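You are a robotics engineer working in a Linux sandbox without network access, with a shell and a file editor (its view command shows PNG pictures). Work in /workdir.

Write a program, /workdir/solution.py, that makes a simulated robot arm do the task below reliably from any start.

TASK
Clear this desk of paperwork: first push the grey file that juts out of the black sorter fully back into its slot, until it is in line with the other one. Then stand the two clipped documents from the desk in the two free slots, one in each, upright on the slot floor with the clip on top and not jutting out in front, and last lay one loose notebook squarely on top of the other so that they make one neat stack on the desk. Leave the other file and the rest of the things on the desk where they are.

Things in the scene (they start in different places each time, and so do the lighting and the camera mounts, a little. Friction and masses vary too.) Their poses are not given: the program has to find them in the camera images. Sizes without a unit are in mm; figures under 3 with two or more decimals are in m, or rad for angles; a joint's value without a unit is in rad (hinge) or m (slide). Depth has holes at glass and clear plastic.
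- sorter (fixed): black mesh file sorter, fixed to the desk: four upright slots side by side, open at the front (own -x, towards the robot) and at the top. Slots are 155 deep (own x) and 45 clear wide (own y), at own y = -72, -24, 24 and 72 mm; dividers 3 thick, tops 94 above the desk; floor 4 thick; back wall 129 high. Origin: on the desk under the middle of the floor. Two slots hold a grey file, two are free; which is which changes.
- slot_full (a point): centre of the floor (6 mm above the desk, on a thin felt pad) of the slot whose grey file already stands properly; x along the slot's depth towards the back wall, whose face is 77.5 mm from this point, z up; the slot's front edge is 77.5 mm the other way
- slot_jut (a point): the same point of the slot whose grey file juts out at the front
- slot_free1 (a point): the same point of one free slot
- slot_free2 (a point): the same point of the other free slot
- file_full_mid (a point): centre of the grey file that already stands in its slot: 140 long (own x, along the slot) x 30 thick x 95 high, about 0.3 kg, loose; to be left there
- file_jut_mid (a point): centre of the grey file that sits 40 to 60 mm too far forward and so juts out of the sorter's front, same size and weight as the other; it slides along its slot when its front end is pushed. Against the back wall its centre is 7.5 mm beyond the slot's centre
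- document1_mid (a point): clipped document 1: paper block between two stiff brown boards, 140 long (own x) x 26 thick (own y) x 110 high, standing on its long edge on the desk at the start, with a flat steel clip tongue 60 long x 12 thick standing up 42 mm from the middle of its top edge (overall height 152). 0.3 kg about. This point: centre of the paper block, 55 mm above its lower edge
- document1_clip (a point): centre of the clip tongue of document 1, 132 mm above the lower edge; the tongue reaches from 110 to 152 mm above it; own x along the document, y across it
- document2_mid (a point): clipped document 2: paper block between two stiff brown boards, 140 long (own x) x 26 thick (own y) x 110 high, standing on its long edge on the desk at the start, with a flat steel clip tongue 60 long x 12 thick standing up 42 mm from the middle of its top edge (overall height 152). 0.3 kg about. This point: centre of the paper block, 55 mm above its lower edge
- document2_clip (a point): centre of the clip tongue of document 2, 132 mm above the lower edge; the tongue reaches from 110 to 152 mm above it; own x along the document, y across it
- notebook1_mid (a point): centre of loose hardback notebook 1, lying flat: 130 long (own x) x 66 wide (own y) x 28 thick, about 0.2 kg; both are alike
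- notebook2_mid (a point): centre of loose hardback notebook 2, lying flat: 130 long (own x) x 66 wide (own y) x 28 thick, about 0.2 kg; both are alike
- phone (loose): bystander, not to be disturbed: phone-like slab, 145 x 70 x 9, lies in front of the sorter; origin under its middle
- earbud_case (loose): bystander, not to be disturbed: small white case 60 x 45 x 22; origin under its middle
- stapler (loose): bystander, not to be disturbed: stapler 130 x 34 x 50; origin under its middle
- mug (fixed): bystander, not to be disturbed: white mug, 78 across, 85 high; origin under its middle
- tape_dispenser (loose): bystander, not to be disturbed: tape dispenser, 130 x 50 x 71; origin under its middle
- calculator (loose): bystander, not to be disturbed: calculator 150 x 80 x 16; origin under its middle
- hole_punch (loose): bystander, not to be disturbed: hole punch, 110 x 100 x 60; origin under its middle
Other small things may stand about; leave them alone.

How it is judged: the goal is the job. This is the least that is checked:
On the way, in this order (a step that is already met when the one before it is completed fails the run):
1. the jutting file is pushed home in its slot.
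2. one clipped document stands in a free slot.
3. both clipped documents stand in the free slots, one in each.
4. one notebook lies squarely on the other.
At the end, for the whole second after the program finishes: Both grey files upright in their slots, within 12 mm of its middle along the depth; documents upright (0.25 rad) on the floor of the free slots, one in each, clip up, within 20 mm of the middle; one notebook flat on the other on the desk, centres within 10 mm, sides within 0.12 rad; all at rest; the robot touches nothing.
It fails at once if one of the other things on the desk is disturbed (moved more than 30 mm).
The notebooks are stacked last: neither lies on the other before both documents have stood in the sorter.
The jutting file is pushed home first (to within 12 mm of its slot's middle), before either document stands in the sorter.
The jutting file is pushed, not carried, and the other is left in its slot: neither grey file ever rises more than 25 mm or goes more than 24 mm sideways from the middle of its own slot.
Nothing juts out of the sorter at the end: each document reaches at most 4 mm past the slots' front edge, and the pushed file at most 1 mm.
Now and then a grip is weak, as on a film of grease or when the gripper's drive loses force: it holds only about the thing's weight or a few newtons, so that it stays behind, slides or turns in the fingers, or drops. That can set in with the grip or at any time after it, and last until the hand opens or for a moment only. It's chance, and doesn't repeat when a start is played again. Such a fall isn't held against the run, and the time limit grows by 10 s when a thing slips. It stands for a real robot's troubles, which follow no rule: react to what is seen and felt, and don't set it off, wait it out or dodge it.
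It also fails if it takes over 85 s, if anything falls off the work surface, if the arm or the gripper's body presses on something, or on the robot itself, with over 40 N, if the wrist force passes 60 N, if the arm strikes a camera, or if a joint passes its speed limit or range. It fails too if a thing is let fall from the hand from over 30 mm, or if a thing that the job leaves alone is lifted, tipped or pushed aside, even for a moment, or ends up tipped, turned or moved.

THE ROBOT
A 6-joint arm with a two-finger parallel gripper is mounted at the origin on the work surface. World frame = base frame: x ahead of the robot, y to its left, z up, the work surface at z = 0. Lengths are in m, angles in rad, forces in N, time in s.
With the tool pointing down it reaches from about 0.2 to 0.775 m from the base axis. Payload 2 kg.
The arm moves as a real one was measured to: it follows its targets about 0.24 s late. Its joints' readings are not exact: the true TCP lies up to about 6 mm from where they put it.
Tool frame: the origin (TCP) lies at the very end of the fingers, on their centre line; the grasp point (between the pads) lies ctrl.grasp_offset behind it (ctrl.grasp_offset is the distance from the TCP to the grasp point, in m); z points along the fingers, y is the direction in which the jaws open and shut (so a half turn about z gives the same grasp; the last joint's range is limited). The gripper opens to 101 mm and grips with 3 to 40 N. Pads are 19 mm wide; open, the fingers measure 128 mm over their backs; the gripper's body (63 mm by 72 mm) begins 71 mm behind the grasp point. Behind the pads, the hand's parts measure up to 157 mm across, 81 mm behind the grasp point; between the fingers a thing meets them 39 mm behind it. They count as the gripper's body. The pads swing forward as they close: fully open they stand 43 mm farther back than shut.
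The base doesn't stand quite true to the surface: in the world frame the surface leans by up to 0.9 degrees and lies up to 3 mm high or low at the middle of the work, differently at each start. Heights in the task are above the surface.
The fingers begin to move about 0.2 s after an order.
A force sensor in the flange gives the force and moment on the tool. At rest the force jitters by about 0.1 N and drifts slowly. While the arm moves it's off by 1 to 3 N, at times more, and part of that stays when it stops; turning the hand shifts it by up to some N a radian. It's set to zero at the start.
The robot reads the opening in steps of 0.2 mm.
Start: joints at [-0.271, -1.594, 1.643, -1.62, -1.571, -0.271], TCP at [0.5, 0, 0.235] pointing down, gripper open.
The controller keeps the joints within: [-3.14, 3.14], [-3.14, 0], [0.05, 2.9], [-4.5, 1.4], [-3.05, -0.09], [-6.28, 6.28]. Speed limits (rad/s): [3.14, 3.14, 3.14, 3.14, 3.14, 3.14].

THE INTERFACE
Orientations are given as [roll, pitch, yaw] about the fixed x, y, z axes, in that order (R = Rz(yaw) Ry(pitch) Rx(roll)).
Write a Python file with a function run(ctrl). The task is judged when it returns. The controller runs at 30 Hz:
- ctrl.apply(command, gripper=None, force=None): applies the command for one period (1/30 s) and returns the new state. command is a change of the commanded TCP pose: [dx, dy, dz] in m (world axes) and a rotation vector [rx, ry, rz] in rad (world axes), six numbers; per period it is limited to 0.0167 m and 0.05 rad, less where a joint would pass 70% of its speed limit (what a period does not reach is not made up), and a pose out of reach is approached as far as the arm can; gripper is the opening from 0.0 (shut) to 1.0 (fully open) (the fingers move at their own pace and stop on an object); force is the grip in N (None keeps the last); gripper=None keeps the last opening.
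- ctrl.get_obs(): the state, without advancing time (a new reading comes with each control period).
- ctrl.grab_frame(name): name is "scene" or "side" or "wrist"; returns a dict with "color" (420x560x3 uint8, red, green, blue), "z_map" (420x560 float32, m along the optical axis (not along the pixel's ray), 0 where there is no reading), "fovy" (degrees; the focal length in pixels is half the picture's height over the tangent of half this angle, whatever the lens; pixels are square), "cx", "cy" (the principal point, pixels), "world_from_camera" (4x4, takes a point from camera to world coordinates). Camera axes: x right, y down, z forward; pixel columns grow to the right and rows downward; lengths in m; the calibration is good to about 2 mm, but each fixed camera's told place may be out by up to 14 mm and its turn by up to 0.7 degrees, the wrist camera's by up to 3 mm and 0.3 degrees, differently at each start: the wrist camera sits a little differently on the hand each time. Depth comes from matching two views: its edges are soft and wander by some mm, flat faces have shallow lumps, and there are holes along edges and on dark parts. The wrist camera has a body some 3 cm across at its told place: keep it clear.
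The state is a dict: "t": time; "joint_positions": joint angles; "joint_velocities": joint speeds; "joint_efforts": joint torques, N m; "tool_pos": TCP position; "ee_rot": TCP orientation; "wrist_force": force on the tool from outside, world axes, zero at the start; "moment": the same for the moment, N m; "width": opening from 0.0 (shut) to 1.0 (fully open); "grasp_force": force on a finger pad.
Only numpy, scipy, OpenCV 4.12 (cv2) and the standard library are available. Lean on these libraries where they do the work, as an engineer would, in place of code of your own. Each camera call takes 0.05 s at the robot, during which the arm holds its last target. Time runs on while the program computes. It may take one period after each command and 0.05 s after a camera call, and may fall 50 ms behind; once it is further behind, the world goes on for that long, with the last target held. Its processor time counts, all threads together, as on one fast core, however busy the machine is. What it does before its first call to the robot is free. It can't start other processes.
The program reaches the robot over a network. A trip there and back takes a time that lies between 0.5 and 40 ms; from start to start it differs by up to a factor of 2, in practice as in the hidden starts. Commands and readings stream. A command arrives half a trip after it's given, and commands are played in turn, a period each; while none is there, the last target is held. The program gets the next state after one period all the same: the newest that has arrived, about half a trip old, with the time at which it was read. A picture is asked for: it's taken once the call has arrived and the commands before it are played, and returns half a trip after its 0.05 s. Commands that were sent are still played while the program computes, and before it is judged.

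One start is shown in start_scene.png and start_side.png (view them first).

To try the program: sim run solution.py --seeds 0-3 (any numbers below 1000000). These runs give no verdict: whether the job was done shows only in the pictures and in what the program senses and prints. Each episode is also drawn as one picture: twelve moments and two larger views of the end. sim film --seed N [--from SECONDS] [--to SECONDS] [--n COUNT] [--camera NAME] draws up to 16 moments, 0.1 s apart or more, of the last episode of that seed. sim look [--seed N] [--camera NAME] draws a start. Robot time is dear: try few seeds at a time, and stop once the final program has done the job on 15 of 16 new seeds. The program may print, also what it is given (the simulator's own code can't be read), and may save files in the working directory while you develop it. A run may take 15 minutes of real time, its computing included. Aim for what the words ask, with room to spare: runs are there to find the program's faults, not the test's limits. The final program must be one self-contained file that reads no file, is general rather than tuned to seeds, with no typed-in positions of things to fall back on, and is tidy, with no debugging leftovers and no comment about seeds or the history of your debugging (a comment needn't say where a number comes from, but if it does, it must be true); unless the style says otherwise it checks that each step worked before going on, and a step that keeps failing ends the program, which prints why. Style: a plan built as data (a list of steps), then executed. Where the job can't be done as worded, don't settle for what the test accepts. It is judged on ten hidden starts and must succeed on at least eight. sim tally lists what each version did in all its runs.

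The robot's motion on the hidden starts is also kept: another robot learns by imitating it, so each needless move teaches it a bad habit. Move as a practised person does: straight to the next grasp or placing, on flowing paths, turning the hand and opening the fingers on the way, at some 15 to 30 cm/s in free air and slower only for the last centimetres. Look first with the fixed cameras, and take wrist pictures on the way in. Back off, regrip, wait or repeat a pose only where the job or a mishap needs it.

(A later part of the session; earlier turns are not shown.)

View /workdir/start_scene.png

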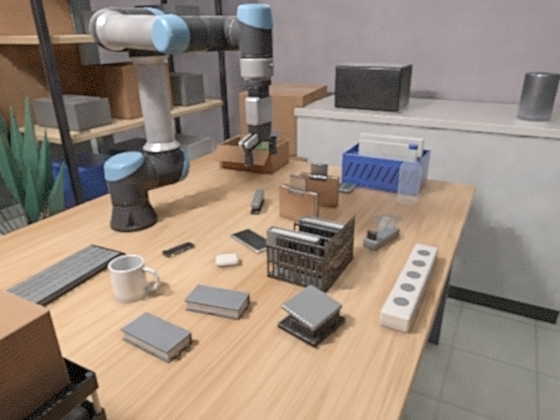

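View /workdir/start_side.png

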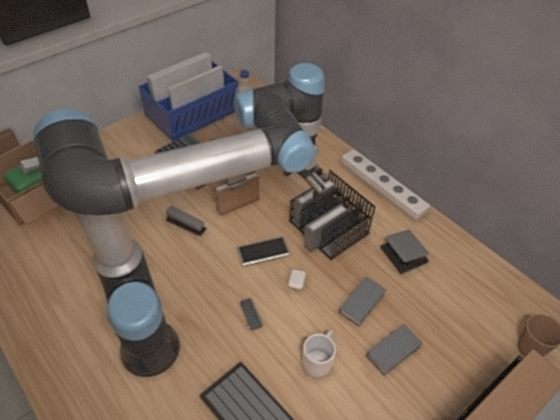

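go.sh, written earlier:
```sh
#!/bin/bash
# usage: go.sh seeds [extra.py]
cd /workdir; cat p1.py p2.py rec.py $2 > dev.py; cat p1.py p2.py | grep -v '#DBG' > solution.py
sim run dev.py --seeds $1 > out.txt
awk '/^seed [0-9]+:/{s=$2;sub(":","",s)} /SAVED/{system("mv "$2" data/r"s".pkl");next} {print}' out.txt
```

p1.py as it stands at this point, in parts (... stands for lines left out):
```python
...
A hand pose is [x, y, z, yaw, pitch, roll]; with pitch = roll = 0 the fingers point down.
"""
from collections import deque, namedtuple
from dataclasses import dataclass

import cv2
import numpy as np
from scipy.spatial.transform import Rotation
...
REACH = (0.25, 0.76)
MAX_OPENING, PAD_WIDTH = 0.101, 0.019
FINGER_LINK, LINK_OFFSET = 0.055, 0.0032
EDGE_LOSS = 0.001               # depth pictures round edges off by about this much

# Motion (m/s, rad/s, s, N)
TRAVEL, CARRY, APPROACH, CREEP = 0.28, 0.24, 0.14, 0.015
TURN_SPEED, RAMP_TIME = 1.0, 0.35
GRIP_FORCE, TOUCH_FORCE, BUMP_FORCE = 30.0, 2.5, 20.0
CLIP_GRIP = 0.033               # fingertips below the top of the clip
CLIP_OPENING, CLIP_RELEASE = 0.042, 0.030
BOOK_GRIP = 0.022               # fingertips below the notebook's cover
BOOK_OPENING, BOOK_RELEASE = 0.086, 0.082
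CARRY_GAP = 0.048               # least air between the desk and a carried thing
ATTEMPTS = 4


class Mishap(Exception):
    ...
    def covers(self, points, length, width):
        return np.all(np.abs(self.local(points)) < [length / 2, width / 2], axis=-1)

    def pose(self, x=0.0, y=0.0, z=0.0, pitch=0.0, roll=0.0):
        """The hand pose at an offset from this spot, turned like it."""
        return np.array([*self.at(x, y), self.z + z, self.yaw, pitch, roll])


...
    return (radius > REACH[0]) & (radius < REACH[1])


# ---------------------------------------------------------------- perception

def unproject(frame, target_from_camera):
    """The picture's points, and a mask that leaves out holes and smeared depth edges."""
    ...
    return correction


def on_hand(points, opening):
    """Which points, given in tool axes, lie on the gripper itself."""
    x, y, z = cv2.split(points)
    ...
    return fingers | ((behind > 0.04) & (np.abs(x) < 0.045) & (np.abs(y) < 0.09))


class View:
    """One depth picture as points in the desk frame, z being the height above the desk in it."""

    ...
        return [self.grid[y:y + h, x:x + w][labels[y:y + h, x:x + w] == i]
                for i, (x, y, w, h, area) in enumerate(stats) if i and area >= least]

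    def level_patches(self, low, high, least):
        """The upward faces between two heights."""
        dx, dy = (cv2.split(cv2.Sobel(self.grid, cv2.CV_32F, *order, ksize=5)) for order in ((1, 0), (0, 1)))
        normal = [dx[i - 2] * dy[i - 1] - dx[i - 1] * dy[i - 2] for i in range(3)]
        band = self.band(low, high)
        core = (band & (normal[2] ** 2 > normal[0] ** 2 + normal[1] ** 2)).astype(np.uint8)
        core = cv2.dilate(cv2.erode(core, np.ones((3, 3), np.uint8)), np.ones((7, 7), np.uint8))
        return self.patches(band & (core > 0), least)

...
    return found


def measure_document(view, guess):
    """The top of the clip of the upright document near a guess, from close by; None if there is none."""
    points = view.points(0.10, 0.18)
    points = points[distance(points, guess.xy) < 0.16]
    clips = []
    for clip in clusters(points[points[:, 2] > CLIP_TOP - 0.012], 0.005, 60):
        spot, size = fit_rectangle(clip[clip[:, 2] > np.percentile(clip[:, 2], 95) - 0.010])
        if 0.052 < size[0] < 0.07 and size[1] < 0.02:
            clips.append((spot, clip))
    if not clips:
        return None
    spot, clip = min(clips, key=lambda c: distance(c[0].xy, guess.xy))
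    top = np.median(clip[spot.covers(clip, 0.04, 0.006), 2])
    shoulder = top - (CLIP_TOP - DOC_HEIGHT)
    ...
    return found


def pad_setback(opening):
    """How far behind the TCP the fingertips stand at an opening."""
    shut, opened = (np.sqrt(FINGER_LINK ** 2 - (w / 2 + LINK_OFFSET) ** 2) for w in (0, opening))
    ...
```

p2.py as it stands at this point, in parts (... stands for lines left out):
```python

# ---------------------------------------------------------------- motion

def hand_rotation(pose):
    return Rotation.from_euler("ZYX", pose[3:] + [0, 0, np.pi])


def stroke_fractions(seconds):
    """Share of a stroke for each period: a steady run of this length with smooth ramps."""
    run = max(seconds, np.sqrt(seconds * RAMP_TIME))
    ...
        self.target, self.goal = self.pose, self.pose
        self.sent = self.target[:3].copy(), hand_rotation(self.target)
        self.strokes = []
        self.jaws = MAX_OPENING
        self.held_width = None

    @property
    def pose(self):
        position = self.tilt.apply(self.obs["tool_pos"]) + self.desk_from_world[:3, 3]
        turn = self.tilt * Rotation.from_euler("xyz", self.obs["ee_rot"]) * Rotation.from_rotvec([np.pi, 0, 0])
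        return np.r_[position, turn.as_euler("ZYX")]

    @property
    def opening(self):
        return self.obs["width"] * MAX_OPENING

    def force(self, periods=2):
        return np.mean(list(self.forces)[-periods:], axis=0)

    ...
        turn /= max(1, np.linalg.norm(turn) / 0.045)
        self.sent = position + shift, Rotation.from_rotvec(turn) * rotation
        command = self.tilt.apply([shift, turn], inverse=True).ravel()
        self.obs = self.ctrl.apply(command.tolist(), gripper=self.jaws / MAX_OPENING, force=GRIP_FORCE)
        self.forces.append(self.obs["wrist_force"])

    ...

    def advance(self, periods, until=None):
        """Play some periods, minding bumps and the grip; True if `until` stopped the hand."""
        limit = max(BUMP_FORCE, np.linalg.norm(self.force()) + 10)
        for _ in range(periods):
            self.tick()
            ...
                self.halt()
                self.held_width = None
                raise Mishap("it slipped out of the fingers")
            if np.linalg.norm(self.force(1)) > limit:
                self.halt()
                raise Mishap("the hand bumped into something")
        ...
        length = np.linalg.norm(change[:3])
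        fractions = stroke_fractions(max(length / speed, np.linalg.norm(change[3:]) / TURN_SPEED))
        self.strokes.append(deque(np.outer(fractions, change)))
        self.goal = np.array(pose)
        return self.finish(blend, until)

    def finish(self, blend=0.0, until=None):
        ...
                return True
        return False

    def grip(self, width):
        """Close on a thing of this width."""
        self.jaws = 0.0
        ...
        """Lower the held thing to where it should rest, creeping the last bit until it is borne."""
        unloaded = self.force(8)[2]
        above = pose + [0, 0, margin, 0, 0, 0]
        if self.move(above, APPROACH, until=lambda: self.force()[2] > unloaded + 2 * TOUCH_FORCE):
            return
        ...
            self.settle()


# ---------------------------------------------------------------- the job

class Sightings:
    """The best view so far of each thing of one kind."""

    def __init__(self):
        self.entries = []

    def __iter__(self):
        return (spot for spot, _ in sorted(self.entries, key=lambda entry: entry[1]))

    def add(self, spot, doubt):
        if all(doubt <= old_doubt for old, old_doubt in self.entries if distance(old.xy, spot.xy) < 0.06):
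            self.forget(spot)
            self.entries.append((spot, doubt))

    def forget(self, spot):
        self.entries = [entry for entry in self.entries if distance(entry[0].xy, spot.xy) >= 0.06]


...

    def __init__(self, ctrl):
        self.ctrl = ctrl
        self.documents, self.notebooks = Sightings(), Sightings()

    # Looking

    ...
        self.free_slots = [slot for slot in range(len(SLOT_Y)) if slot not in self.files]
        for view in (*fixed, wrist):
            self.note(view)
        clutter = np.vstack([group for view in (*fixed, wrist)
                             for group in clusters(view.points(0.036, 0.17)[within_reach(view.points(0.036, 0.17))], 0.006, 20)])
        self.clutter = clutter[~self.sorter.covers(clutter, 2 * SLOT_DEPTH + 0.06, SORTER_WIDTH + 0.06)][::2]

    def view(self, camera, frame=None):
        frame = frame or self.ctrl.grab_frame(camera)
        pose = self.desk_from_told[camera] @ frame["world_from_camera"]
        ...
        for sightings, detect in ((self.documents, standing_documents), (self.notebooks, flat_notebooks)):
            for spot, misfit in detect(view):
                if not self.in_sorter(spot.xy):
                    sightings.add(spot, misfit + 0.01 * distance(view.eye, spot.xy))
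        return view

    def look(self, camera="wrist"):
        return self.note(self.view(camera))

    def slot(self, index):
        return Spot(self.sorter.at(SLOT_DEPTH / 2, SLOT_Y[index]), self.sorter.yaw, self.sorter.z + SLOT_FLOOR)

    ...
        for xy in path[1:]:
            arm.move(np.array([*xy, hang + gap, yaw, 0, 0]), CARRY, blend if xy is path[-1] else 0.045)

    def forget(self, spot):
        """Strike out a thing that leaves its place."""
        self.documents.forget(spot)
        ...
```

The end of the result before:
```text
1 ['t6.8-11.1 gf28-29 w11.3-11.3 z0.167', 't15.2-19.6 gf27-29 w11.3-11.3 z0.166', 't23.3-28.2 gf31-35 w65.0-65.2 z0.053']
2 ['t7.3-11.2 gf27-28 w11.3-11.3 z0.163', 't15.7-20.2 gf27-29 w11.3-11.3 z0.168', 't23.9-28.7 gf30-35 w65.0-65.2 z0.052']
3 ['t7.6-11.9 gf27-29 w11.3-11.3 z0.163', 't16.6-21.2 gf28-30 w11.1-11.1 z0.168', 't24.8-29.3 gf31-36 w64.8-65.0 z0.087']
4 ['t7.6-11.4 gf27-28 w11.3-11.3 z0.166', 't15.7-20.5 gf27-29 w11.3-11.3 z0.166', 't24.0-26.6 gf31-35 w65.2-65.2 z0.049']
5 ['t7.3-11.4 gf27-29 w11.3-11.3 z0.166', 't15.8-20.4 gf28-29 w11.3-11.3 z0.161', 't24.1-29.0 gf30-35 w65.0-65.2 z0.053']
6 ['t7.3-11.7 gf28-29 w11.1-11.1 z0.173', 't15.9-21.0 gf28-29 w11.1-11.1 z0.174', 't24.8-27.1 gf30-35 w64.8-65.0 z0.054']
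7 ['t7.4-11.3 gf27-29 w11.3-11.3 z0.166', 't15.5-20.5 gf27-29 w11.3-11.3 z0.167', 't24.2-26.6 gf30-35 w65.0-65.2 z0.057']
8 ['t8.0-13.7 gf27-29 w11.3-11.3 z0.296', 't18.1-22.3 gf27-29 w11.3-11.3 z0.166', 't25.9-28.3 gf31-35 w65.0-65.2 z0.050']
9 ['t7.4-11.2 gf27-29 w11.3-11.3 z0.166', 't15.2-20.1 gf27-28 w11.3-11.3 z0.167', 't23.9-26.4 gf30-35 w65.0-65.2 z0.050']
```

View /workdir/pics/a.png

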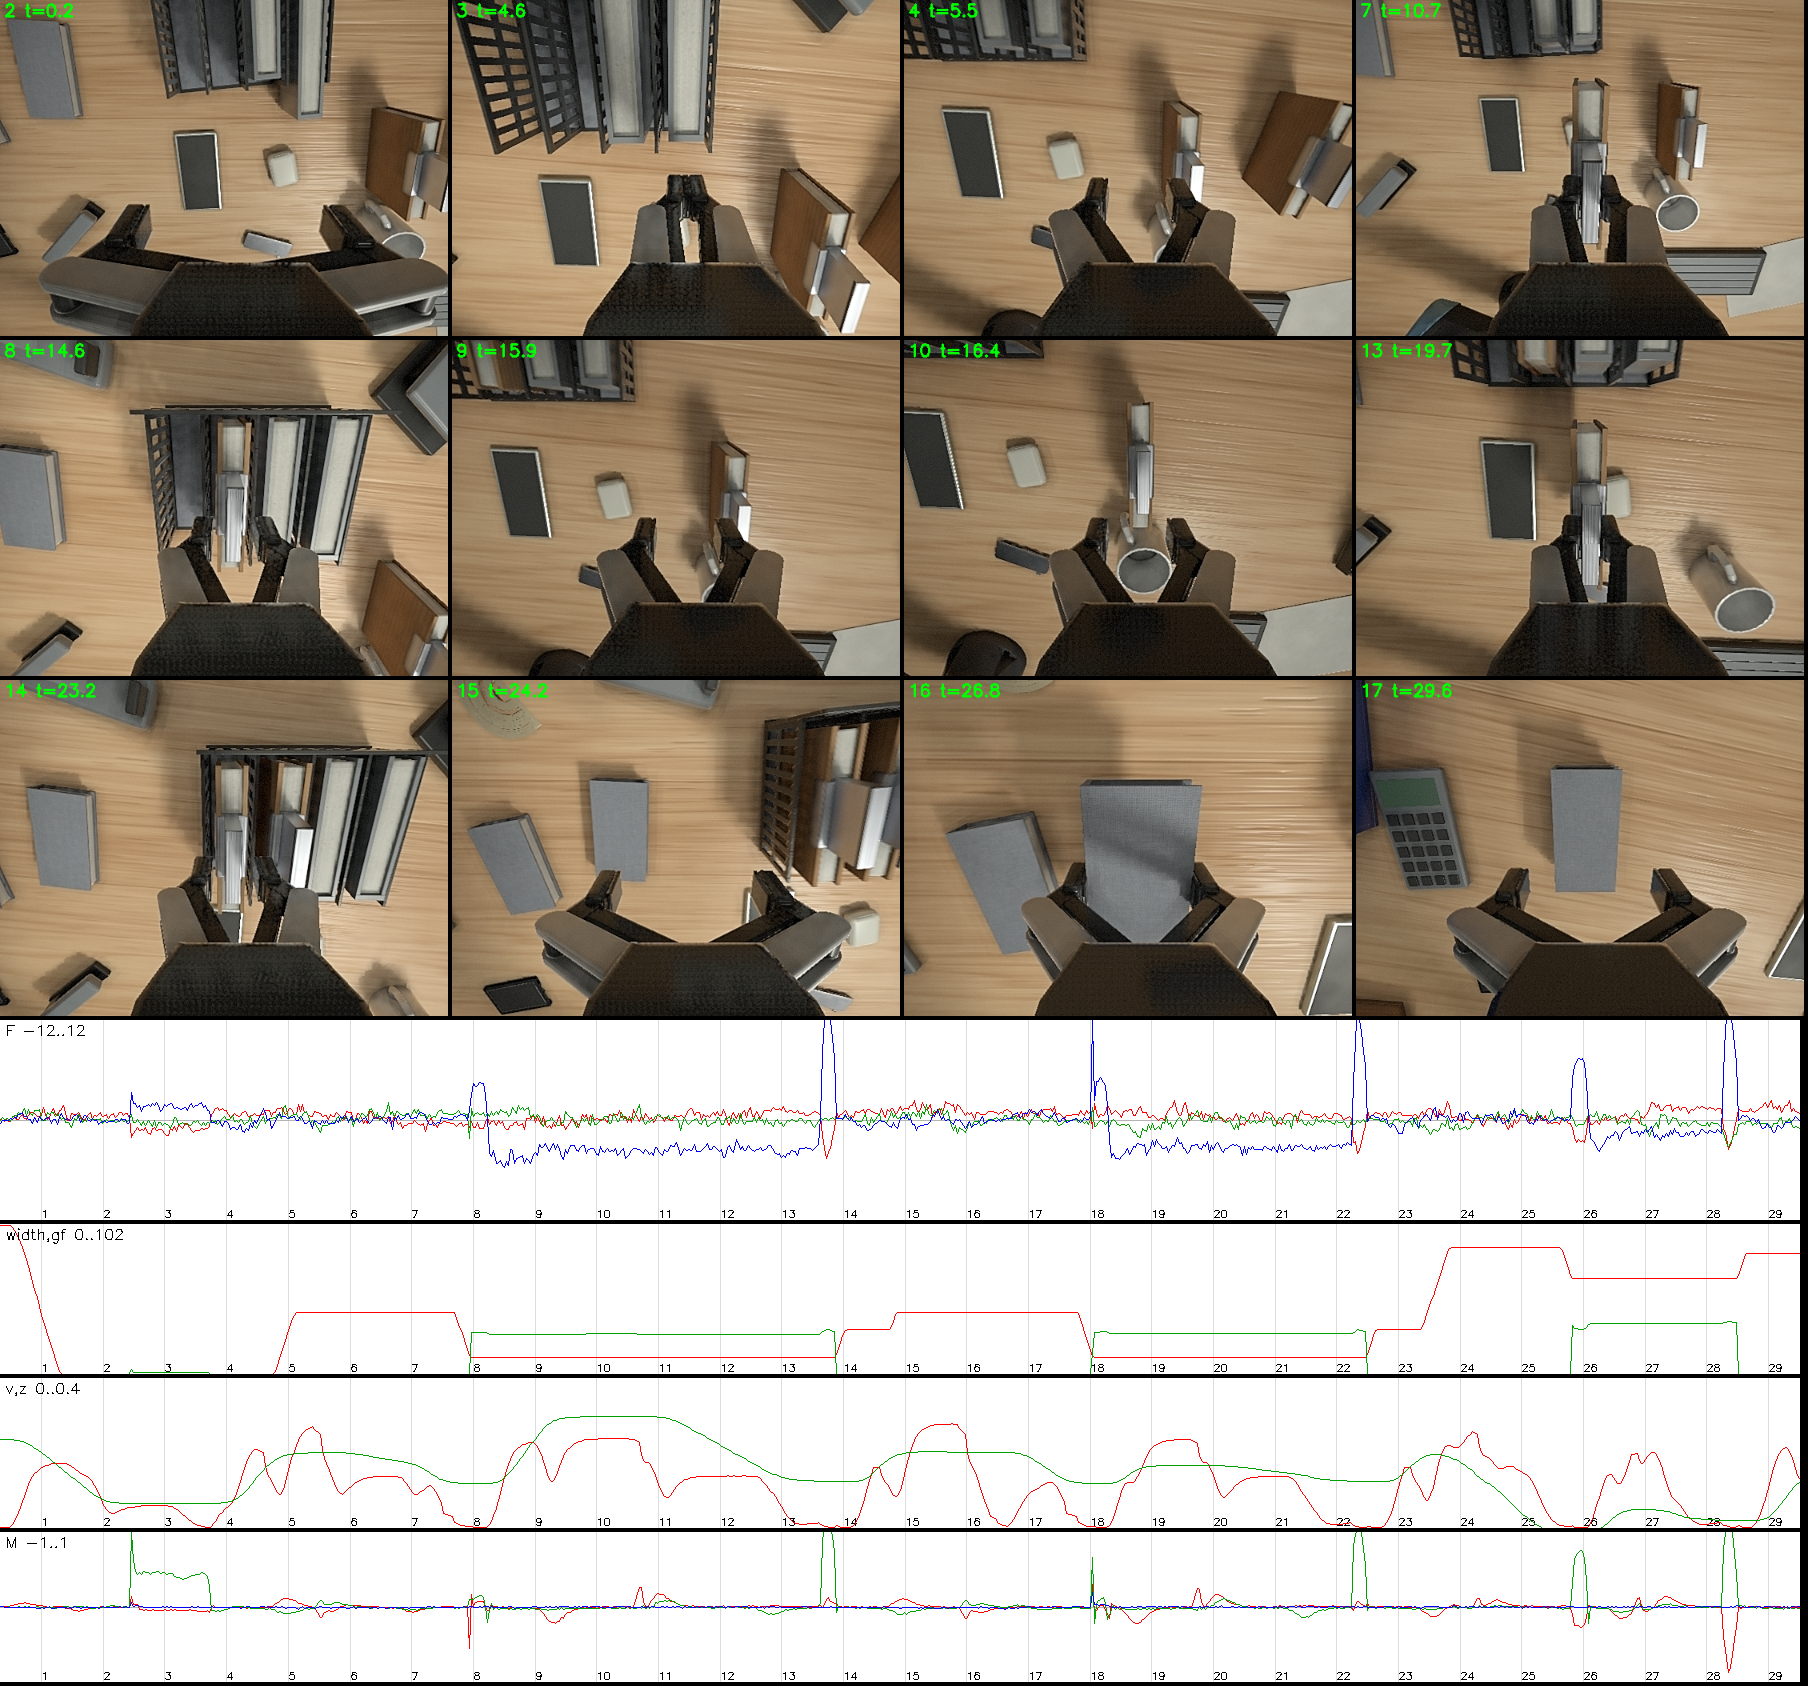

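```bash
cd /workdir; python3 - <<'E'
s=open('p1.py').read()
a=s.index('def on_hand');b=s.index('class View:')
s=s[:a]+s[b:]
a=s.index('def pad_setback')
s=s[:a]+'''def faces(view, near, size, brown):
    """Flat brown or grey faces of a size, however they lie: (centre, axes) with x along, z out."""
    red, blue = view.color[..., 0].astype(np.float32), view.color[..., 2]
    mask = view.band(0.008, 0.16) & (distance(view.grid, near) < 0.33) & ((blue < 0.73 * red) == brown)
    normals = view.normals(blur=2)
    smooth = np.linalg.norm(cv2.blur(normals, (7, 7)), axis=2) > 0.985
    found = []
    for seed in view.patches(mask & smooth, 600):
        centre = seed.mean(0)
        basis = np.linalg.svd(seed - centre, full_matrices=False)[2].T
        flush = cv2.morphologyEx((mask & (np.abs((view.grid - centre) @ basis[:, 2]) < 0.0025)).astype(np.uint8),
                                 cv2.MORPH_CLOSE, np.ones((3, 3), np.uint8))
        flush = cv2.morphologyEx(flush, cv2.MORPH_OPEN, np.ones((9, 9), np.uint8))
        for patch in view.patches(mask & (flush > 0), 600):
            spot, extent = fit_rectangle((patch - centre) @ basis)
            if np.linalg.norm(spot.xy) < 0.04 and np.abs(extent - size).max() < 0.013:
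                along = basis[:, :2] @ spot.axes[:, 0]
                along *= np.sign(along[0])
                out = basis[:, 2] * np.sign(basis[:, 2] @ (view.eye - centre))
                found.append((centre + basis[:, :2] @ spot.xy, np.c_[along, np.cross(out, along), out]))
    return found


def fallen_document(view, near):
    """A toppled document: the centre of its clip, and its axes (y out of the upper board), or None."""
    points = view.points(0.008, 0.16)
    for centre, axes in faces(view, near, (DOC_LENGTH, DOC_HEIGHT), brown=True):
        out = axes[:, 2]
        options = []
        for up in (axes[:, 1], -axes[:, 1]):
            own = np.c_[np.cross(out, up), out, up]
            clip = centre + up * CLIP_TOP / 2 - out * DOC_THICK / 2
            offsets = np.abs((points - clip) @ own - [0, CLIP_THICK / 2, 0])
            options.append((np.all(offsets < [0.025, 0.003, 0.016], axis=1).sum(), clip, own))
        support, clip, own = max(options, key=lambda option: option[0])
        if support > 100 and own[2, 2] < 0.97:
            return clip, own
    return None


def measure_hold(view, expected, length, half_width, height):
    """How a thing sits in the fingers, from its top face; the expected Hold unless it has shifted."""
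    points = view.in_tool[view.valid]
    points = points[(np.abs(points[:, 1]) < half_width) & (np.abs(points[:, 2] + 0.025) < 0.055)]
    top = points[(np.abs(points[:, 0]) < length / 3) & (points[:, 2] < 0)]
    for tolerance in (0.006, 0.003, 0.002):
        if len(top) < 40:
            raise Mishap("it is not seen in the fingers")
        slope, level = np.polyfit(top[:, 0], top[:, 2], 1)
        top = points[np.abs(points[:, 0] * slope + level - points[:, 2]) < tolerance]
    pitch = np.arctan(slope)
    x = span(top[:, 0])[1] + EDGE_LOSS - np.cos(pitch) * length / 2
    hold = Hold(x - height * np.sin(pitch), x * slope + level + height * np.cos(pitch), pitch)
    print('hold',np.array([x,*hold]),np.array(expected))#DBG
    shifted = abs(x - expected.ahead) > 0.003 or abs(hold.hang - expected.hang) > 0.003 or abs(pitch) > 0.05
    return hold if shifted else expected
'''
a=s.index('    def level_patches');b=s.index('        core = cv2.dilate')
s=s[:a]+'''    def normals(self, blur=1):
        grid = cv2.GaussianBlur(self.grid, (0, 0), blur)
        dx, dy = (cv2.split(cv2.Sobel(grid, cv2.CV_32F, *order)) for order in ((1, 0), (0, 1)))
        normal = [dx[i - 2] * dy[i - 1] - dx[i - 1] * dy[i - 2] for i in range(3)]
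        length = np.sqrt(sum(part * part for part in normal)) + 1e-12
        return cv2.merge([part / length for part in normal])

    def level_patches(self, low, high, least):
        """The upward faces between two heights."""
        band = self.band(low, high)
        core = (band & (np.abs(self.normals()[..., 2]) > 0.7)).astype(np.uint8)
'''+s[b:]
s=s.replace('''# ---------------------------------------------------------------- perception
''','''# ---------------------------------------------------------------- the hand's shape

# A held thing: the middle of its underside along tool x and tool z, and how far its nose dips.
Hold = namedtuple("Hold", "ahead hang pitch")


def hand_rotation(pose):
    return Rotation.from_euler("ZYX", pose[3:] + [0, 0, np.pi])


def hand_pose(position, axes):
    """The pose that puts the TCP at a position, with the tool's axes as the columns given."""
    return np.r_[position, Rotation.from_matrix(axes * [1, -1, -1]).as_euler("ZYX")]


def backed_off(pose, length):
    return np.r_[pose[:3] - hand_rotation(pose).apply([0, 0, length]), pose[3:]]


def placing_pose(spot, hold, gap=0.0):
    """The hand pose that holds a thing level, its underside a gap above a spot."""
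    pose = spot.pose(z=gap, pitch=-hold.pitch)
    pose[:3] -= hand_rotation(pose).apply([hold.ahead, 0, hold.hang])
    return pose


def pad_setback(opening):
    """How far behind the TCP the fingertips stand at an opening."""
    shut, opened = (np.sqrt(FINGER_LINK ** 2 - (w / 2 + LINK_OFFSET) ** 2) for w in (0, opening))
    return float(shut - opened)


def on_fingers(points, opening, beyond=0.012):
    """Which points, in tool axes, lie on the fingers and their links or just beyond their tips."""
    behind, outward = -points[..., 2] - pad_setback(opening), np.abs(points[..., 1]) - float(opening) / 2
    return ((behind > -beyond) & (np.abs(points[..., 0]) < 0.016)
            & (outward > np.minimum(0.033 - behind, -0.002)) & (outward < np.clip(behind, 0.018, 0.038)))


def hand_hits(points, pose, *openings):
    """How many of the points the fingers, the gripper's body or the wrist camera would meet."""
    local = hand_rotation(pose).apply(points - pose[:3], inverse=True)
    hit = (local[:, 2] < -0.08) & (np.hypot(local[:, 0], local[:, 1]) < 0.055)
    hit |= (local[:, 2] < -0.15) & (np.abs(local[:, 0] - 0.055) < 0.055) & (np.abs(local[:, 1]) < 0.035)
    for opening in openings:
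        hit |= on_fingers(local, opening, beyond=0.002) & (np.abs(local[:, 1]) > min(openings) / 2 + 0.005)
    return int(hit.sum())


def wrist_in_reach(pose):
    return 0.28 < np.linalg.norm(backed_off(pose, WRIST_TO_TCP)[:2]) < REACH[1]


# ---------------------------------------------------------------- perception
''')
s=s.replace("def pose(self, x=0.0, y=0.0, z=0.0, pitch=0.0, roll=0.0):","def pose(self, x=0.0, y=0.0, z=0.0, pitch=0.0):").replace("self.yaw, pitch, roll])","self.yaw, pitch, 0.0])")
s=s.replace("def measure_document(view, guess):","def measure_document(view, near, radius=0.05):").replace("document near a guess, from close by; None if there is none.","document near a place, seen from close by, or None.")
s=s.replace("distance(points, guess.xy) < 0.16]","distance(points, near) < radius + 0.09]").replace("and size[1] < 0.02:","and size[1] < 0.02 and distance(spot.xy, near) < radius:").replace("distance(c[0].xy, guess.xy)","distance(c[0].xy, near)")
s=s.replace("EDGE_LOSS = 0.001 ","WRIST_TO_TCP = 0.333\nEDGE_LOSS = 0.001 ")
s=s.replace("ATTEMPTS = 4\n",'''LANE = -DOC_LENGTH / 2 - 0.030  # carried things pass the sorter's front edge at this distance
CLEAR_HEIGHT, SEARCH_HEIGHT = 0.20, 0.25
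ATTEMPTS = 4
''').replace("0.28, 0.24, 0.14, 0.015","0.28, 0.24, 0.15, 0.015")
open('p1.py','w').write(s)

s=open('p2.py').read()
a=s.index('def hand_rotation');b=s.index('def stroke_fractions');s=s[:a]+s[b:]
s=s.replace('''        turn = self.tilt * Rotation.from_euler("xyz", self.obs["ee_rot"]) * Rotation.from_rotvec([np.pi, 0, 0])
        return np.r_[position, turn.as_euler("ZYX")]
''','''        return hand_pose(position, (self.tilt * Rotation.from_euler("xyz", self.obs["ee_rot"])).as_matrix())
''')
s=s.replace('''        self.jaws = MAX_OPENING
        self.held_width = None
''','''        self.jaws, self.grip_force = MAX_OPENING, GRIP_FORCE
        self.held_width = None
        self.trail = []
''').replace("force=GRIP_FORCE)","force=self.grip_force)").replace("periods=2):","periods=1):").replace("self.force(1)","self.force()")
s=s.replace("        self.goal = np.array(pose)\n","        self.trail.append(self.goal)\n        self.goal = np.array(pose)\n")
a=s.index('    def grip(self');b=s.index('# ---------------------------------------------------------------- the job')
s=s[:a]+'''    def grip(self, width, force=GRIP_FORCE):
        """Close on a thing of this width."""
        self.jaws, self.grip_force = 0.0, force
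        recent = deque([np.inf], maxlen=3)
        for period in range(2 * RATE):
            self.tick()
            recent.append(self.opening)
            if np.ptp(recent) < 0.0005 and (self.opening < width + 0.005 or period > RATE // 2):
                break
        if abs(self.opening - width) > 0.005:
            raise Mishap(f"the fingers closed to {self.opening * 1000:.0f} mm, not {width * 1000:.0f}")
        self.held_width, self.trail = width, []

    def release(self):
        self.held_width = None
        self.jaws = min(self.opening + RELEASE_GAP, MAX_OPENING)
        for _ in range(RATE):
            self.tick()
            if self.opening > self.jaws - RELEASE_GAP / 2:
                break

    def set_down(self, pose, margin=0.004):
        """Lower the held thing to where it should rest, creep until it is borne, and let go."""
        free = self.force(8)[2]
        above, below = pose + [0, 0, margin, 0, 0, 0], pose - [0, 0, 0.010, 0, 0, 0]
        if not self.move(above, APPROACH, until=lambda: self.force()[2] > free + 2 * TOUCH_FORCE):
            free = self.force(8)[2]
            if not self.move(below, CREEP, until=lambda: self.force()[2] > free + TOUCH_FORCE):
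                self.settle()
        print('down',self.goal[2]-pose[2])#DBG
        self.release()

    def empty_hand(self):
        """After a mishap: take anything still held back the way it came, and free the fingers."""
        if self.held_width:
            start, *way = self.trail
            for pose in reversed(way):
                self.move(pose, APPROACH, blend=0.01)
            self.set_down(start, margin=0.03)
        elif self.jaws == 0 and self.opening > 0.004:
            self.release()


'''+s[b:]
s=s.replace('''    def forget(self, spot):
        self.entries''','''    def nearest(self, xy):
        """The (spot, doubt) nearest to a place."""
        return min(self.entries, key=lambda entry: distance(entry[0].xy, xy))

    def forget(self, spot):
        self.entries''').replace('''    def __iter__(self):
        return (spot for spot, _ in sorted(self.entries, key=lambda entry: entry[1]))
''','''    def best(self, count):
        return [spot for spot, _ in sorted(self.entries, key=lambda entry: entry[1])[:count]]
''')
s=s.replace('''        self.documents, self.notebooks = Sightings(), Sightings()
''','''        self.arm = self.sorter = self.files = self.free_slots = self.clutter = None
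        self.desk_from_told = self.tool_from_camera = self.mount_fix = None
        self.documents, self.notebooks = Sightings(), Sightings()
        self.vacated = []       # where documents stood on the desk
        self.hold = None        # how the step's thing was gripped; None until the hand has been at it
        self.slot_index = None  # where the document in hand is going
        self.base = None        # the notebook that stays
''')
a=s.index('        clutter = np.vstack([group');b=s.index('    def view(self')
s=s[:a]+'''        tall = (view.points(0.036, 0.17) for view in (*fixed, wrist))
        clutter = np.vstack([group for points in tall for group in clusters(points[within_reach(points)], 0.006, 20)])
        self.clutter = clutter[~self.in_sorter(clutter, 0.075, 0.03)][::2]

'''+s[b:]
a=s.index('    def slot(self')
s=s[:a]+'''    def find(self, sightings, count, what):
        """Make sure that enough things of a kind are known, searching the desk if need be."""
        arm = self.arm
        if len(sightings.entries) < count:
            self.look("scene")
            self.look("side")
        for bearing in sorted((-0.65, 0.65), key=lambda bearing: -bearing * arm.goal[1]):
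            if len(sightings.entries) < count:
                arm.rise(CLEAR_HEIGHT, blend=0.03)
                arm.move(Spot(np.zeros(2), bearing).pose(np.mean(REACH) + 0.05, z=SEARCH_HEIGHT), TRAVEL)
                for camera in ("wrist", "scene", "side"):
                    self.look(camera)
        if len(sightings.entries) < count:
            raise Mishap(f"a {what} is not found")

    def look_around(self):
        """Wrist views of the desk below the hand, where a thing was lost, from one place after another."""
        arm = self.arm
        arm.empty_hand()
        here = Spot(arm.goal[:2], 0.0)
        arm.rise(CLEAR_HEIGHT, blend=0.02)
        for offset in (-0.035, -0.15, 0.07):
            arm.move(here.pose(offset, z=SEARCH_HEIGHT), TRAVEL)
            arm.settle(0.003)
            yield self.view("wrist"), here.xy

    def in_sight(self, points):
        """Whether the fingers leave the wrist camera a clear line to all these points."""
        pose, eye = self.arm.pose, self.tool_from_camera[:3, 3]
        rays = hand_rotation(pose).apply(points - pose[:3], inverse=True) - eye
        across, down, depth = (rays @ self.tool_from_camera[:3, :3]).T
        framed = np.all((np.abs(across) < 0.7 * depth) & (np.abs(down + 0.12 * depth) < 0.46 * depth))
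        return framed and not on_fingers(eye + np.linspace(0, 1, 40)[:, None, None] * rays, self.arm.opening).any()

    def slot(self, index):
        return Spot(self.sorter.at(SLOT_DEPTH / 2, SLOT_Y[index]), self.sorter.yaw, self.sorter.z + SLOT_FLOOR)

    def in_sorter(self, points, end_margin=0.0, side_margin=0.0):
        middle = Spot(self.sorter.at(SLOT_DEPTH / 2), self.sorter.yaw)
        return middle.covers(points, SLOT_DEPTH + 2 * end_margin, SORTER_WIDTH + 2 * side_margin)

    def forget(self, spot):
        """Strike out a thing that leaves its place."""
        self.documents.forget(spot)
        self.notebooks.forget(spot)
        self.clutter = self.clutter[~spot.covers(self.clutter, DOC_LENGTH + 0.04, 0.09)]

    # Carrying

    def route(self, start, end, width):
        """Waypoints along the desk that keep a carried thing clear of the sorter's front corners."""
        flank = (SORTER_WIDTH + width) / 2 + 0.030
        path = [self.sorter.local(start), self.sorter.local(end)]
        if abs(path[0][1]) < flank and path[0][0] > LANE + 0.015:
            path.insert(1, np.array([LANE, path[0][1]]))
        for y in sorted((-flank, flank), key=lambda y: abs(y - path[0][1])):
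            (x0, y0), (x1, y1) = path[-2:]
            if (y0 - y) * (y1 - y) < 0 and x0 + (x1 - x0) * (y - y0) / (y1 - y0) > LANE + 0.002:
                path.insert(-1, np.array([LANE, y]))
        return [self.sorter.at(*point) for point in path]

    def carry(self, end, width, gap, blend):
        """Lift the held thing a gap off the desk, more over clutter, and take it above a spot."""
        arm = self.arm
        path = self.route(arm.goal[:2], end.xy, width)
        for a, b in zip(path, path[1:]):
            for xy in np.linspace(a, b, int(distance(a, b) / 0.025) + 2):
                below = self.clutter[Spot(xy, end.yaw).covers(self.clutter, DOC_LENGTH + 0.024, width + 0.03), 2]
                if len(below) > 5:
                    gap = max(gap, below.max() + 0.025)
        height = self.hold.hang + gap
        arm.rise(max(height, arm.goal[2] + 0.03), blend=0.025)
        for xy in path[1:]:
            arm.move(Spot(xy, end.yaw).pose(z=height), CARRY, blend if xy is path[-1] else 0.045)

    # The jutting file

    def push_file(self):
        """Push with the shut fingertips until its front end is level with the other file's."""
        arm, sorter = self.arm, self.sorter
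        jutting, other = sorted(self.files, key=self.files.get)
        y, height = SLOT_Y[jutting], DIVIDER_TOP - 0.028
        start = self.files[jutting] - PAD_WIDTH / 2 - 0.018
        home = np.clip(self.files[other], 0.006, 0.011) - PAD_WIDTH / 2
        arm.jaws = 0.0
        arm.move(sorter.pose(start - 0.006, y, FILE_TOP + 0.015), 0.18, blend=0.04)
        arm.move(sorter.pose(start, y, height), APPROACH, blend=0.012)
        arm.move(sorter.pose(home, y, height), PUSH)
        arm.settle()
        arm.move(sorter.pose(home - 0.015, y, height + 0.01), APPROACH, blend=0.012)
        arm.rise(CLEAR_HEIGHT, blend=0.04)

    def check_file(self):
        view = self.look()
        self.sorter = measure_sorter(view, self.sorter.at(SLOT_DEPTH / 2))
        files = measure_files(view, self.sorter)
        jutting, other = sorted(self.files, key=self.files.get)
        print('sorter',self.sorter,self.files,files)#DBG
        if jutting not in files:
            raise Mishap("the pushed file is not seen")
        self.files = {slot: files.get(slot, front) for slot, front in self.files.items()}
        if self.files[jutting] < np.clip(self.files[other] - 0.004, 0.003, 0.007):
            raise Mishap("the file is not yet in line with the other")

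    # The documents

    def pick_document(self):
        """Go for the document nearest the sorter, measuring it on the way in."""
        arm = self.arm
        self.find(self.documents, 1, "document")
        guess = min(self.documents.best(len(self.free_slots)), key=lambda spot: abs(self.sorter.local(spot.xy)[1]))
        self.approach_document(guess)

    def approach_document(self, guess):
        arm = self.arm
        arm.jaws = CLIP_OPENING
        arm.move(guess.pose(-0.02, z=0.05), TRAVEL, blend=0.07)
        clip = np.array([guess.pose(x, y)[:3] for x in (-0.035, 0.035) for y in (-0.008, 0.008)])
        while arm.strokes and not self.in_sight(clip):
            arm.advance(1)
        document = measure_document(self.look(), guess.xy)
        if document is None:
            print('second look')#DBG
            arm.settle(0.005)
            document = measure_document(self.look(), guess.xy)
        print('doc',guess,document)#DBG
        if document is None:
            self.documents.forget(guess)
            raise Mishap("the document is not where it was seen")
        self.vacated.append(Spot(document.xy, document.yaw, document.z - CLIP_TOP))
        self.grip_clip(document)

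    def grip_clip(self, document):
        arm = self.arm
        self.hold = Hold(0.0, CLIP_TOP - CLIP_GRIP, 0.0)
        arm.jaws = CLIP_OPENING - (0.01 if self.in_sorter(document.xy) else 0)
        arm.move(document.pose(z=0.018), APPROACH, blend=0.02)
        arm.move(document.pose(z=-CLIP_GRIP), APPROACH)
        arm.jaws = 0.0
        for camera in ("scene", "side"):  # while the fingers close: the arm now hides other things than before
            arm.tick()
            self.look(camera)
        self.forget(document)
        arm.grip(CLIP_THICK)

    def slot_document(self):
        """Slide the held document into the nearest free slot from the front, and set it down."""
        arm = self.arm
        self.slot_index = min(self.free_slots, key=lambda index: abs(self.slot(index).local(arm.goal)[1]))
        slot = self.slot(self.slot_index)
        if abs(slot.local(arm.goal)[1]) < 0.015 and self.in_sorter(arm.goal, DOC_LENGTH / 2):
            arm.rise(slot.z + self.hold.hang + 0.022)
        else:
            self.carry(Spot(slot.at(LANE - SLOT_DEPTH / 2), slot.yaw), DOC_THICK, CARRY_GAP, blend=0.025)
        self.hold = measure_hold(self.view("wrist"), self.hold, CLIP_LENGTH, 0.003, CLIP_TOP)
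        arm.move(placing_pose(slot, self.hold, gap=0.016), APPROACH, blend=0.015)
        arm.set_down(placing_pose(slot, self.hold))
        arm.rise(CLEAR_HEIGHT, blend=0.025)

    def accept_document(self, document):
        """Book a document as filed if it stands properly in a free slot."""
        for index in self.free_slots:
            slot = self.slot(index)
            x, y = slot.local(document.xy)
            if abs(y)<.03: print('placed',np.array([x,y,document.z-slot.z,document.yaw-slot.yaw]))#DBG
            if -0.007 < x < 0.012 and abs(y) < 0.015 and abs(document.z - slot.z - CLIP_TOP) < 0.005:
                self.free_slots.remove(index)
                self.hold = None
                return True
        return False

    def check_document(self):
        document = measure_document(self.look(), self.slot(self.slot_index).xy, radius=0.03)
        if not (document and self.accept_document(document)):
            raise Mishap("the document does not stand properly in its slot")

    def retrieve_document(self):
        """After a mishap: get the document back in hand, however it came to rest."""
        if self.hold is None:
            self.arm.rise(CLEAR_HEIGHT, blend=0.02)
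            return self.pick_document()
        for view, place in self.look_around():
            for index in set(range(len(SLOT_Y))) - set(self.free_slots):
                view.valid &= ~(self.slot(index).covers(view.grid, SLOT_DEPTH, 0.036) & (view.height > 0.135))
            document = measure_document(view, place, radius=0.13)
            fallen = fallen_document(view, place)
            if fallen:
                return self.approach_document(self.stand_up(view, *fallen))
            if document:
                return DONE if self.accept_document(document) else self.grip_clip(document)
        raise Mishap("the lost document is not found")

    def stand_up(self, view, clip, axes):
        """Take a toppled document by the ends of its clip and stand it where one stood before."""
        arm = self.arm
        points = np.vstack([view.points(0.005, 0.17)[::3], self.clutter])
        own = np.abs((points - clip) @ axes + [0, 0, CLIP_TOP / 2])
        body = np.all(own < np.array([DOC_LENGTH, DOC_THICK, DOC_HEIGHT]) / 2 + 0.008, axis=1)
        points = points[~body & (np.linalg.norm(points - clip, axis=1) > 0.04)]
        clip_height = (DOC_HEIGHT + CLIP_TOP) / 2
        options = []
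        for slant, flip in product(np.radians([55, 65, 45, 75]), (1, -1)):
            pointing = np.array([0, -np.sin(slant), -np.cos(slant)])
            tool = np.c_[np.cross([flip, 0, 0], pointing), [flip, 0, 0], pointing]
            dip = np.abs(axes @ tool)[2]
            bite = min((clip[2] - 0.003 - dip[:2] @ [PAD_WIDTH / 2, 0.044]) / dip[2], 0.012)
            tcp = pointing * (bite + pad_setback(CLIP_LENGTH))
            grasp = hand_pose(clip + axes @ tcp, axes @ tool)
            if not wrist_in_reach(grasp) or hand_hits(points, grasp, CLIP_LENGTH, CLIP_LENGTH + RELEASE_GAP) > 10:
                continue
            for spot, turn in product(self.vacated, (0, np.pi)):
                upright = Rotation.from_euler("z", spot.yaw + turn).as_matrix()
                stand = hand_pose(spot.pose(z=clip_height)[:3] + upright @ tcp, upright @ tool)
                if wrist_in_reach(stand) and hand_hits(points, stand, CLIP_LENGTH + RELEASE_GAP) <= 10:
                    effort = abs(grasp[3]) + abs(stand[3] - grasp[3]) + 4 * distance(grasp, stand) + abs(slant - 0.96)
                    options.append((effort, grasp, stand, spot))
        if not options:
            raise Mishap("the hand has no room at the toppled document's clip")
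        _, grasp, stand, spot = min(options, key=lambda option: option[0])
        grasp[2] += view.desk_z(clip)
        print('standup',clip,axes[:,2],grasp,stand,len(options))#DBG

        arm.jaws = CLIP_LENGTH + RELEASE_GAP
        arm.move(np.r_[grasp[:2], CLEAR_HEIGHT, grasp[3:]], TRAVEL, blend=0.03)
        arm.move(grasp + [0, 0, 0.04, 0, 0, 0], CARRY, blend=0.03)
        arm.move(grasp, PUSH)
        arm.settle(0.003)
        arm.grip(CLIP_LENGTH, FIRM_GRIP_FORCE)
        way = np.linspace(grasp[:2], stand[:2], 12)
        passed = points[distance(points[:, None], way).min(1) < 0.09, 2]
        height = clip_height + max(CARRY_GAP, passed.max(initial=0) + 0.025)
        arm.rise(height - 0.09, blend=0.03)
        arm.move(np.r_[grasp[:2], height, grasp[3], stand[4:]], CARRY, blend=0.02)
        arm.move(np.r_[stand[:2], height, stand[3:]], CARRY, blend=0.01)
        self.view('wrist')#DBG
        arm.set_down(stand, margin=0.008)
        arm.rise(CLEAR_HEIGHT + 0.02, blend=0.02)
        return Spot(spot.xy, spot.yaw, spot.z + CLIP_TOP)

    # The notebooks

    def pick_notebook(self):
        """Go for the nearer notebook, staying high until the hand is past the sorter."""
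        arm = self.arm
        self.find(self.notebooks, 2, "notebook")
        guess, self.base = sorted(self.notebooks.best(2), key=lambda spot: distance(spot.xy, arm.goal))
        arm.jaws = BOOK_OPENING
        hover = guess.pose(z=0.07)
        way = np.linspace(arm.goal, hover, 40)
        for pose in way[self.in_sorter(way, 0.07, 0.07)][-1:]:
            arm.move(np.r_[pose[:2], CLEAR_HEIGHT - 0.02, pose[3:]], TRAVEL, blend=0.05)
        arm.move(hover, TRAVEL, blend=0.04)
        book = self.measure_notebook(guess)
        if book is None:
            print('second look book')#DBG
            arm.settle(0.005)
            book = self.measure_notebook(guess)
        print('book',guess,book)#DBG
        if book is None:
            self.notebooks.forget(guess)
            raise Mishap("the notebook is not where it was seen")
        self.forget(book)
        reach = BOOK_GRIP + pad_setback(BOOK_WIDTH)
        self.grip_notebook(book.pose(z=-reach), Hold(0.0, BOOK_THICK - reach, 0.0))

    def measure_notebook(self, guess):
        """The notebook near a guess if the wrist camera sees its whole outline, else None."""
        view = self.view("wrist")
        match = None
        for spot, misfit in flat_notebooks(view):
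            self.notebooks.add(spot, doubt_of(view, spot, misfit))
            if misfit < 0.008 and distance(spot.xy, guess.xy) < 0.05:
                match = spot
        return match

    def grip_notebook(self, grasp, hold):
        arm = self.arm
        self.hold = hold
        arm.move(backed_off(grasp, 0.055), CARRY, blend=0.03)
        arm.move(grasp, APPROACH)
        arm.settle(0.006)
        arm.grip(BOOK_WIDTH)

    def stack_notebook(self):
        """Lay the held notebook on the other, which is measured on the way in."""
        arm = self.arm
        self.carry(self.base, BOOK_WIDTH, BOOK_THICK + 0.032, blend=0.08)
        base = self.measure_notebook(self.base)
        if base is None:
            print('second look base')#DBG
            aside = 0.11 * np.sign(self.base.local(self.sorter.xy)[1])
            arm.move(self.base.pose(-0.05, aside, 0.07), CARRY)
            arm.settle(0.01)
            base = self.measure_notebook(self.base)
        print('base',self.base,base)#DBG
        if base is None:
            raise Mishap("the lower notebook is not where it was seen")
        self.base = base
        arm.move(placing_pose(base, self.hold, gap=0.028), CARRY, blend=0.02)
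        self.hold = measure_hold(self.view("wrist"), self.hold, BOOK_LENGTH, 0.010, BOOK_THICK)
        arm.set_down(placing_pose(base, self.hold))
        arm.rise(0.13)

    def accept_stack(self, view):
        for top, misfit in flat_notebooks(view, 2 * BOOK_THICK):
            print('top',self.base.local(top.xy),top.yaw-self.base.yaw,top.z-self.base.z,misfit)#DBG
            if misfit < 0.008 and distance(top.xy, self.base.xy) < 0.006 and abs(half_turn(top.yaw - self.base.yaw)) < 0.07:
                return True
        return False

    def check_stack(self):
        if not self.accept_stack(self.view("wrist")):
            raise Mishap("the notebooks do not make a neat stack")

    def retrieve_notebook(self):
        """After a mishap: get the upper notebook back in hand, even if it lies askew on something."""
        arm = self.arm
        if self.hold is None:
            arm.rise(CLEAR_HEIGHT, blend=0.02)
            return self.pick_notebook()
        for view, place in self.look_around():
            if self.accept_stack(view):
                return DONE
            covers = [(centre, axes) for centre, axes in faces(view, place, (BOOK_LENGTH, BOOK_WIDTH), brown=False)
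                      if axes[2, 2] > 0.7
                      and centre[2] > BOOK_THICK + (0.005 if distance(centre, self.base.xy) < 0.04 else -0.004)]
            if covers:
                break
        else:
            raise Mishap("the lost notebook is not found lying on its cover")
        centre, axes = min(covers, key=lambda cover: distance(cover[0], place))
        points = view.points(0.004, 0.17)[::2]
        for ahead, bite in product((0.0, 0.015, -0.015, 0.03, -0.03), (BOOK_GRIP, 0.015)):
            reach = bite + pad_setback(BOOK_WIDTH)
            grasp = hand_pose(centre - axes @ [ahead, 0, reach], axes * [1, -1, -1])
            if hand_hits(points, grasp, BOOK_WIDTH, BOOK_WIDTH + 0.01, BOOK_OPENING) <= 10:
                grasp[2] += view.desk_z(centre)
                print('regrasp',grasp,ahead,bite)#DBG
                arm.jaws = BOOK_OPENING
                arm.move(np.r_[backed_off(grasp, 0.055)[:2], CLEAR_HEIGHT - 0.03, grasp[3:]], TRAVEL, blend=0.04)
                return self.grip_notebook(grasp, Hold(ahead, BOOK_THICK - reach, 0.0))
        raise Mishap("the fingers have no room beside the notebook")


# ---------------------------------------------------------------- the plan

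# A step runs its actions in turn; after a mishap `retry` takes the place of the first of them.
# An action that finds the step's work already done returns DONE.
Step = namedtuple("Step", "name actions retry")
DONE = "done"

PLAN = [
    Step("survey the desk", [Job.survey], Job.survey),
    Step("push the jutting file home", [Job.push_file, Job.check_file], Job.push_file),
    Step("file the first document", [Job.pick_document, Job.slot_document, Job.check_document], Job.retrieve_document),
    Step("file the second document", [Job.pick_document, Job.slot_document, Job.check_document], Job.retrieve_document),
    Step("stack the notebooks", [Job.pick_notebook, Job.stack_notebook, Job.check_stack], Job.retrieve_notebook),
]


def execute(job, step):
    """Carry out one step, trying again after a mishap; False if it keeps failing."""
    actions = step.actions
    for _ in range(ATTEMPTS):
        try:
            for action in actions:
                if action(job) == DONE:
                    break
            return True
        except Mishap as mishap:
            print(f"{step.name}: {mishap}")
            print('   at',job.ctrl.get_obs()['t'],job.ctrl.get_obs()['tool_pos'])#DBG
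            actions = [step.retry, *step.actions[1:]]
    return False


def run(ctrl):
    job = Job(ctrl)
    for step in PLAN:
        if not execute(job, step):
            print(f"Stopped: could not {step.name} in {ATTEMPTS} attempts.")
            return
    print("The desk is cleared.")
'''
s=s.replace("sightings.add(spot, misfit + 0.01 * distance(view.eye, spot.xy))","sightings.add(spot, doubt_of(view, spot, misfit))")
s=s.replace('''class Sightings:''','''def doubt_of(view, spot, misfit):
    """A sighting is trusted less the more its size is off and the farther away the camera is."""
    return misfit + 0.02 * distance(view.eye, spot.xy)


class Sightings:''')
a=s.index('    def nearest(');b=s.index('    def forget(self, spot):\n        self.entries');s=s[:a]+s[b:]
s=s.replace('''        """Go for the document nearest the sorter, measuring it on the way in."""
        arm = self.arm
''','''        """Go for the document nearest the sorter, so that it is not in the other's way."""
''').replace('''    def approach_document(self, guess):
''','''    def approach_document(self, guess):
        """Measure a document on the way in, and grip it."""
''')
open('p2.py','w').write(s)
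s=open('p1.py').read()
s=s.replace("from dataclasses import dataclass\n","from dataclasses import dataclass\nfrom itertools import product\n")
s=s.replace("TRAVEL, CARRY, APPROACH, CREEP = 0.28, 0.24, 0.15, 0.015","TRAVEL, CARRY, APPROACH, PUSH, CREEP = 0.28, 0.24, 0.15, 0.07, 0.015")
s=s.replace("GRIP_FORCE, TOUCH_FORCE, BUMP_FORCE = 30.0, 2.5, 20.0","GRIP_FORCE, FIRM_GRIP_FORCE, TOUCH_FORCE, BUMP_FORCE = 30.0, 40.0, 2.5, 20.0")
s=s.replace("CLIP_OPENING, CLIP_RELEASE = 0.042, 0.030\n","").replace("BOOK_OPENING, BOOK_RELEASE = 0.086, 0.082","CLIP_OPENING, BOOK_OPENING, RELEASE_GAP = 0.042, 0.086, 0.018")
open('p1.py','w').write(s)
E
./go.sh 8-11
```

```text
seed 8: ran (1.47 s)
  peaks (forces smoothed over 0.04 s; joint_speed as a share of its limit): {'wrist_N': 0.03, 'joint_speed': 0.0}
  printed:
    Traceback (most recent call last):
      File "/workdir/dev.py", line 1103, in run
        try:_run(r)
            ~~~~^^^
      File "/workdir/dev.py", line 1083, in run
        if not execute(job, step):
               ~~~~~~~^^^^^^^^^^^
      File "/workdir/dev.py", line 1070, in execute
        if action(job) == DONE:
           ~~~~~~^^^^^
      File "/workdir/dev.py", line 672, in survey
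        wrist = self.view("wrist", frames["wrist"])
      File "/workdir/dev.py", line 691, in view
        return View(frame, pose @ self.mount_fix, self.tool_from_camera, self.arm.opening)
      File "/workdir/dev.py", line 222, in __init__
        self.valid &= ~on_hand(self.in_tool, opening)
                       ^^^^^^^
    NameError: name 'on_hand' is not defined
    
seed 9: ran (1.48 s)
  peaks (forces smoothed over 0.04 s; joint_speed as a share of its limit): {'wrist_N': 0.02, 'joint_speed': 0.0}
  printed:
    Traceback (most recent call last):
      File "/workdir/dev.py", line 1103, in run
        try:_run(r)
            ~~~~^^^
      File "/workdir/dev.py", line 1083, in run
        if not execute(job, step):
               ~~~~~~~^^^^^^^^^^^
      File "/workdir/dev.py", line 1070, in execute
        if action(job) == DONE:
           ~~~~~~^^^^^
      File "/workdir/dev.py", line 672, in survey
        wrist = self.view("wrist", frames["wrist"])
      File "/workdir/dev.py", line 691, in view
        return View(frame, pose @ self.mount_fix, self.tool_from_camera, self.arm.opening)
      File "/workdir/dev.py", line 222, in __init__
        self.valid &= ~on_hand(self.in_tool, opening)
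                       ^^^^^^^
    NameError: name 'on_hand' is not defined
    
seed 10: ran (1.47 s)
  peaks (forces smoothed over 0.04 s; joint_speed as a share of its limit): {'wrist_N': 0.02, 'joint_speed': 0.0}
  printed:
    Traceback (most recent call last):
      File "/workdir/dev.py", line 1103, in run
        try:_run(r)
            ~~~~^^^
      File "/workdir/dev.py", line 1083, in run
        if not execute(job, step):
               ~~~~~~~^^^^^^^^^^^
      File "/workdir/dev.py", line 1070, in execute
        if action(job) == DONE:
           ~~~~~~^^^^^
      File "/workdir/dev.py", line 672, in survey
        wrist = self.view("wrist", frames["wrist"])
      File "/workdir/dev.py", line 691, in view
        return View(frame, pose @ self.mount_fix, self.tool_from_camera, self.arm.opening)
      File "/workdir/dev.py", line 222, in __init__
        self.valid &= ~on_hand(self.in_tool, opening)
                       ^^^^^^^
    NameError: name 'on_hand' is not defined
    
seed 11: ran (1.47 s)
  peaks (forces smoothed over 0.04 s; joint_speed as a share of its limit): {'wrist_N': 0.02, 'joint_speed': 0.0}
  printed:
    Traceback (most recent call last):
      File "/workdir/dev.py", line 1103, in run
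        try:_run(r)
            ~~~~^^^
      File "/workdir/dev.py", line 1083, in run
        if not execute(job, step):
               ~~~~~~~^^^^^^^^^^^
      File "/workdir/dev.py", line 1070, in execute
        if action(job) == DONE:
           ~~~~~~^^^^^
      File "/workdir/dev.py", line 672, in survey
        wrist = self.view("wrist", frames["wrist"])
      File "/workdir/dev.py", line 691, in view
        return View(frame, pose @ self.mount_fix, self.tool_from_camera, self.arm.opening)
      File "/workdir/dev.py", line 222, in __init__
        self.valid &= ~on_hand(self.in_tool, opening)
                       ^^^^^^^
    NameError: name 'on_hand' is not defined
    
4 run
```

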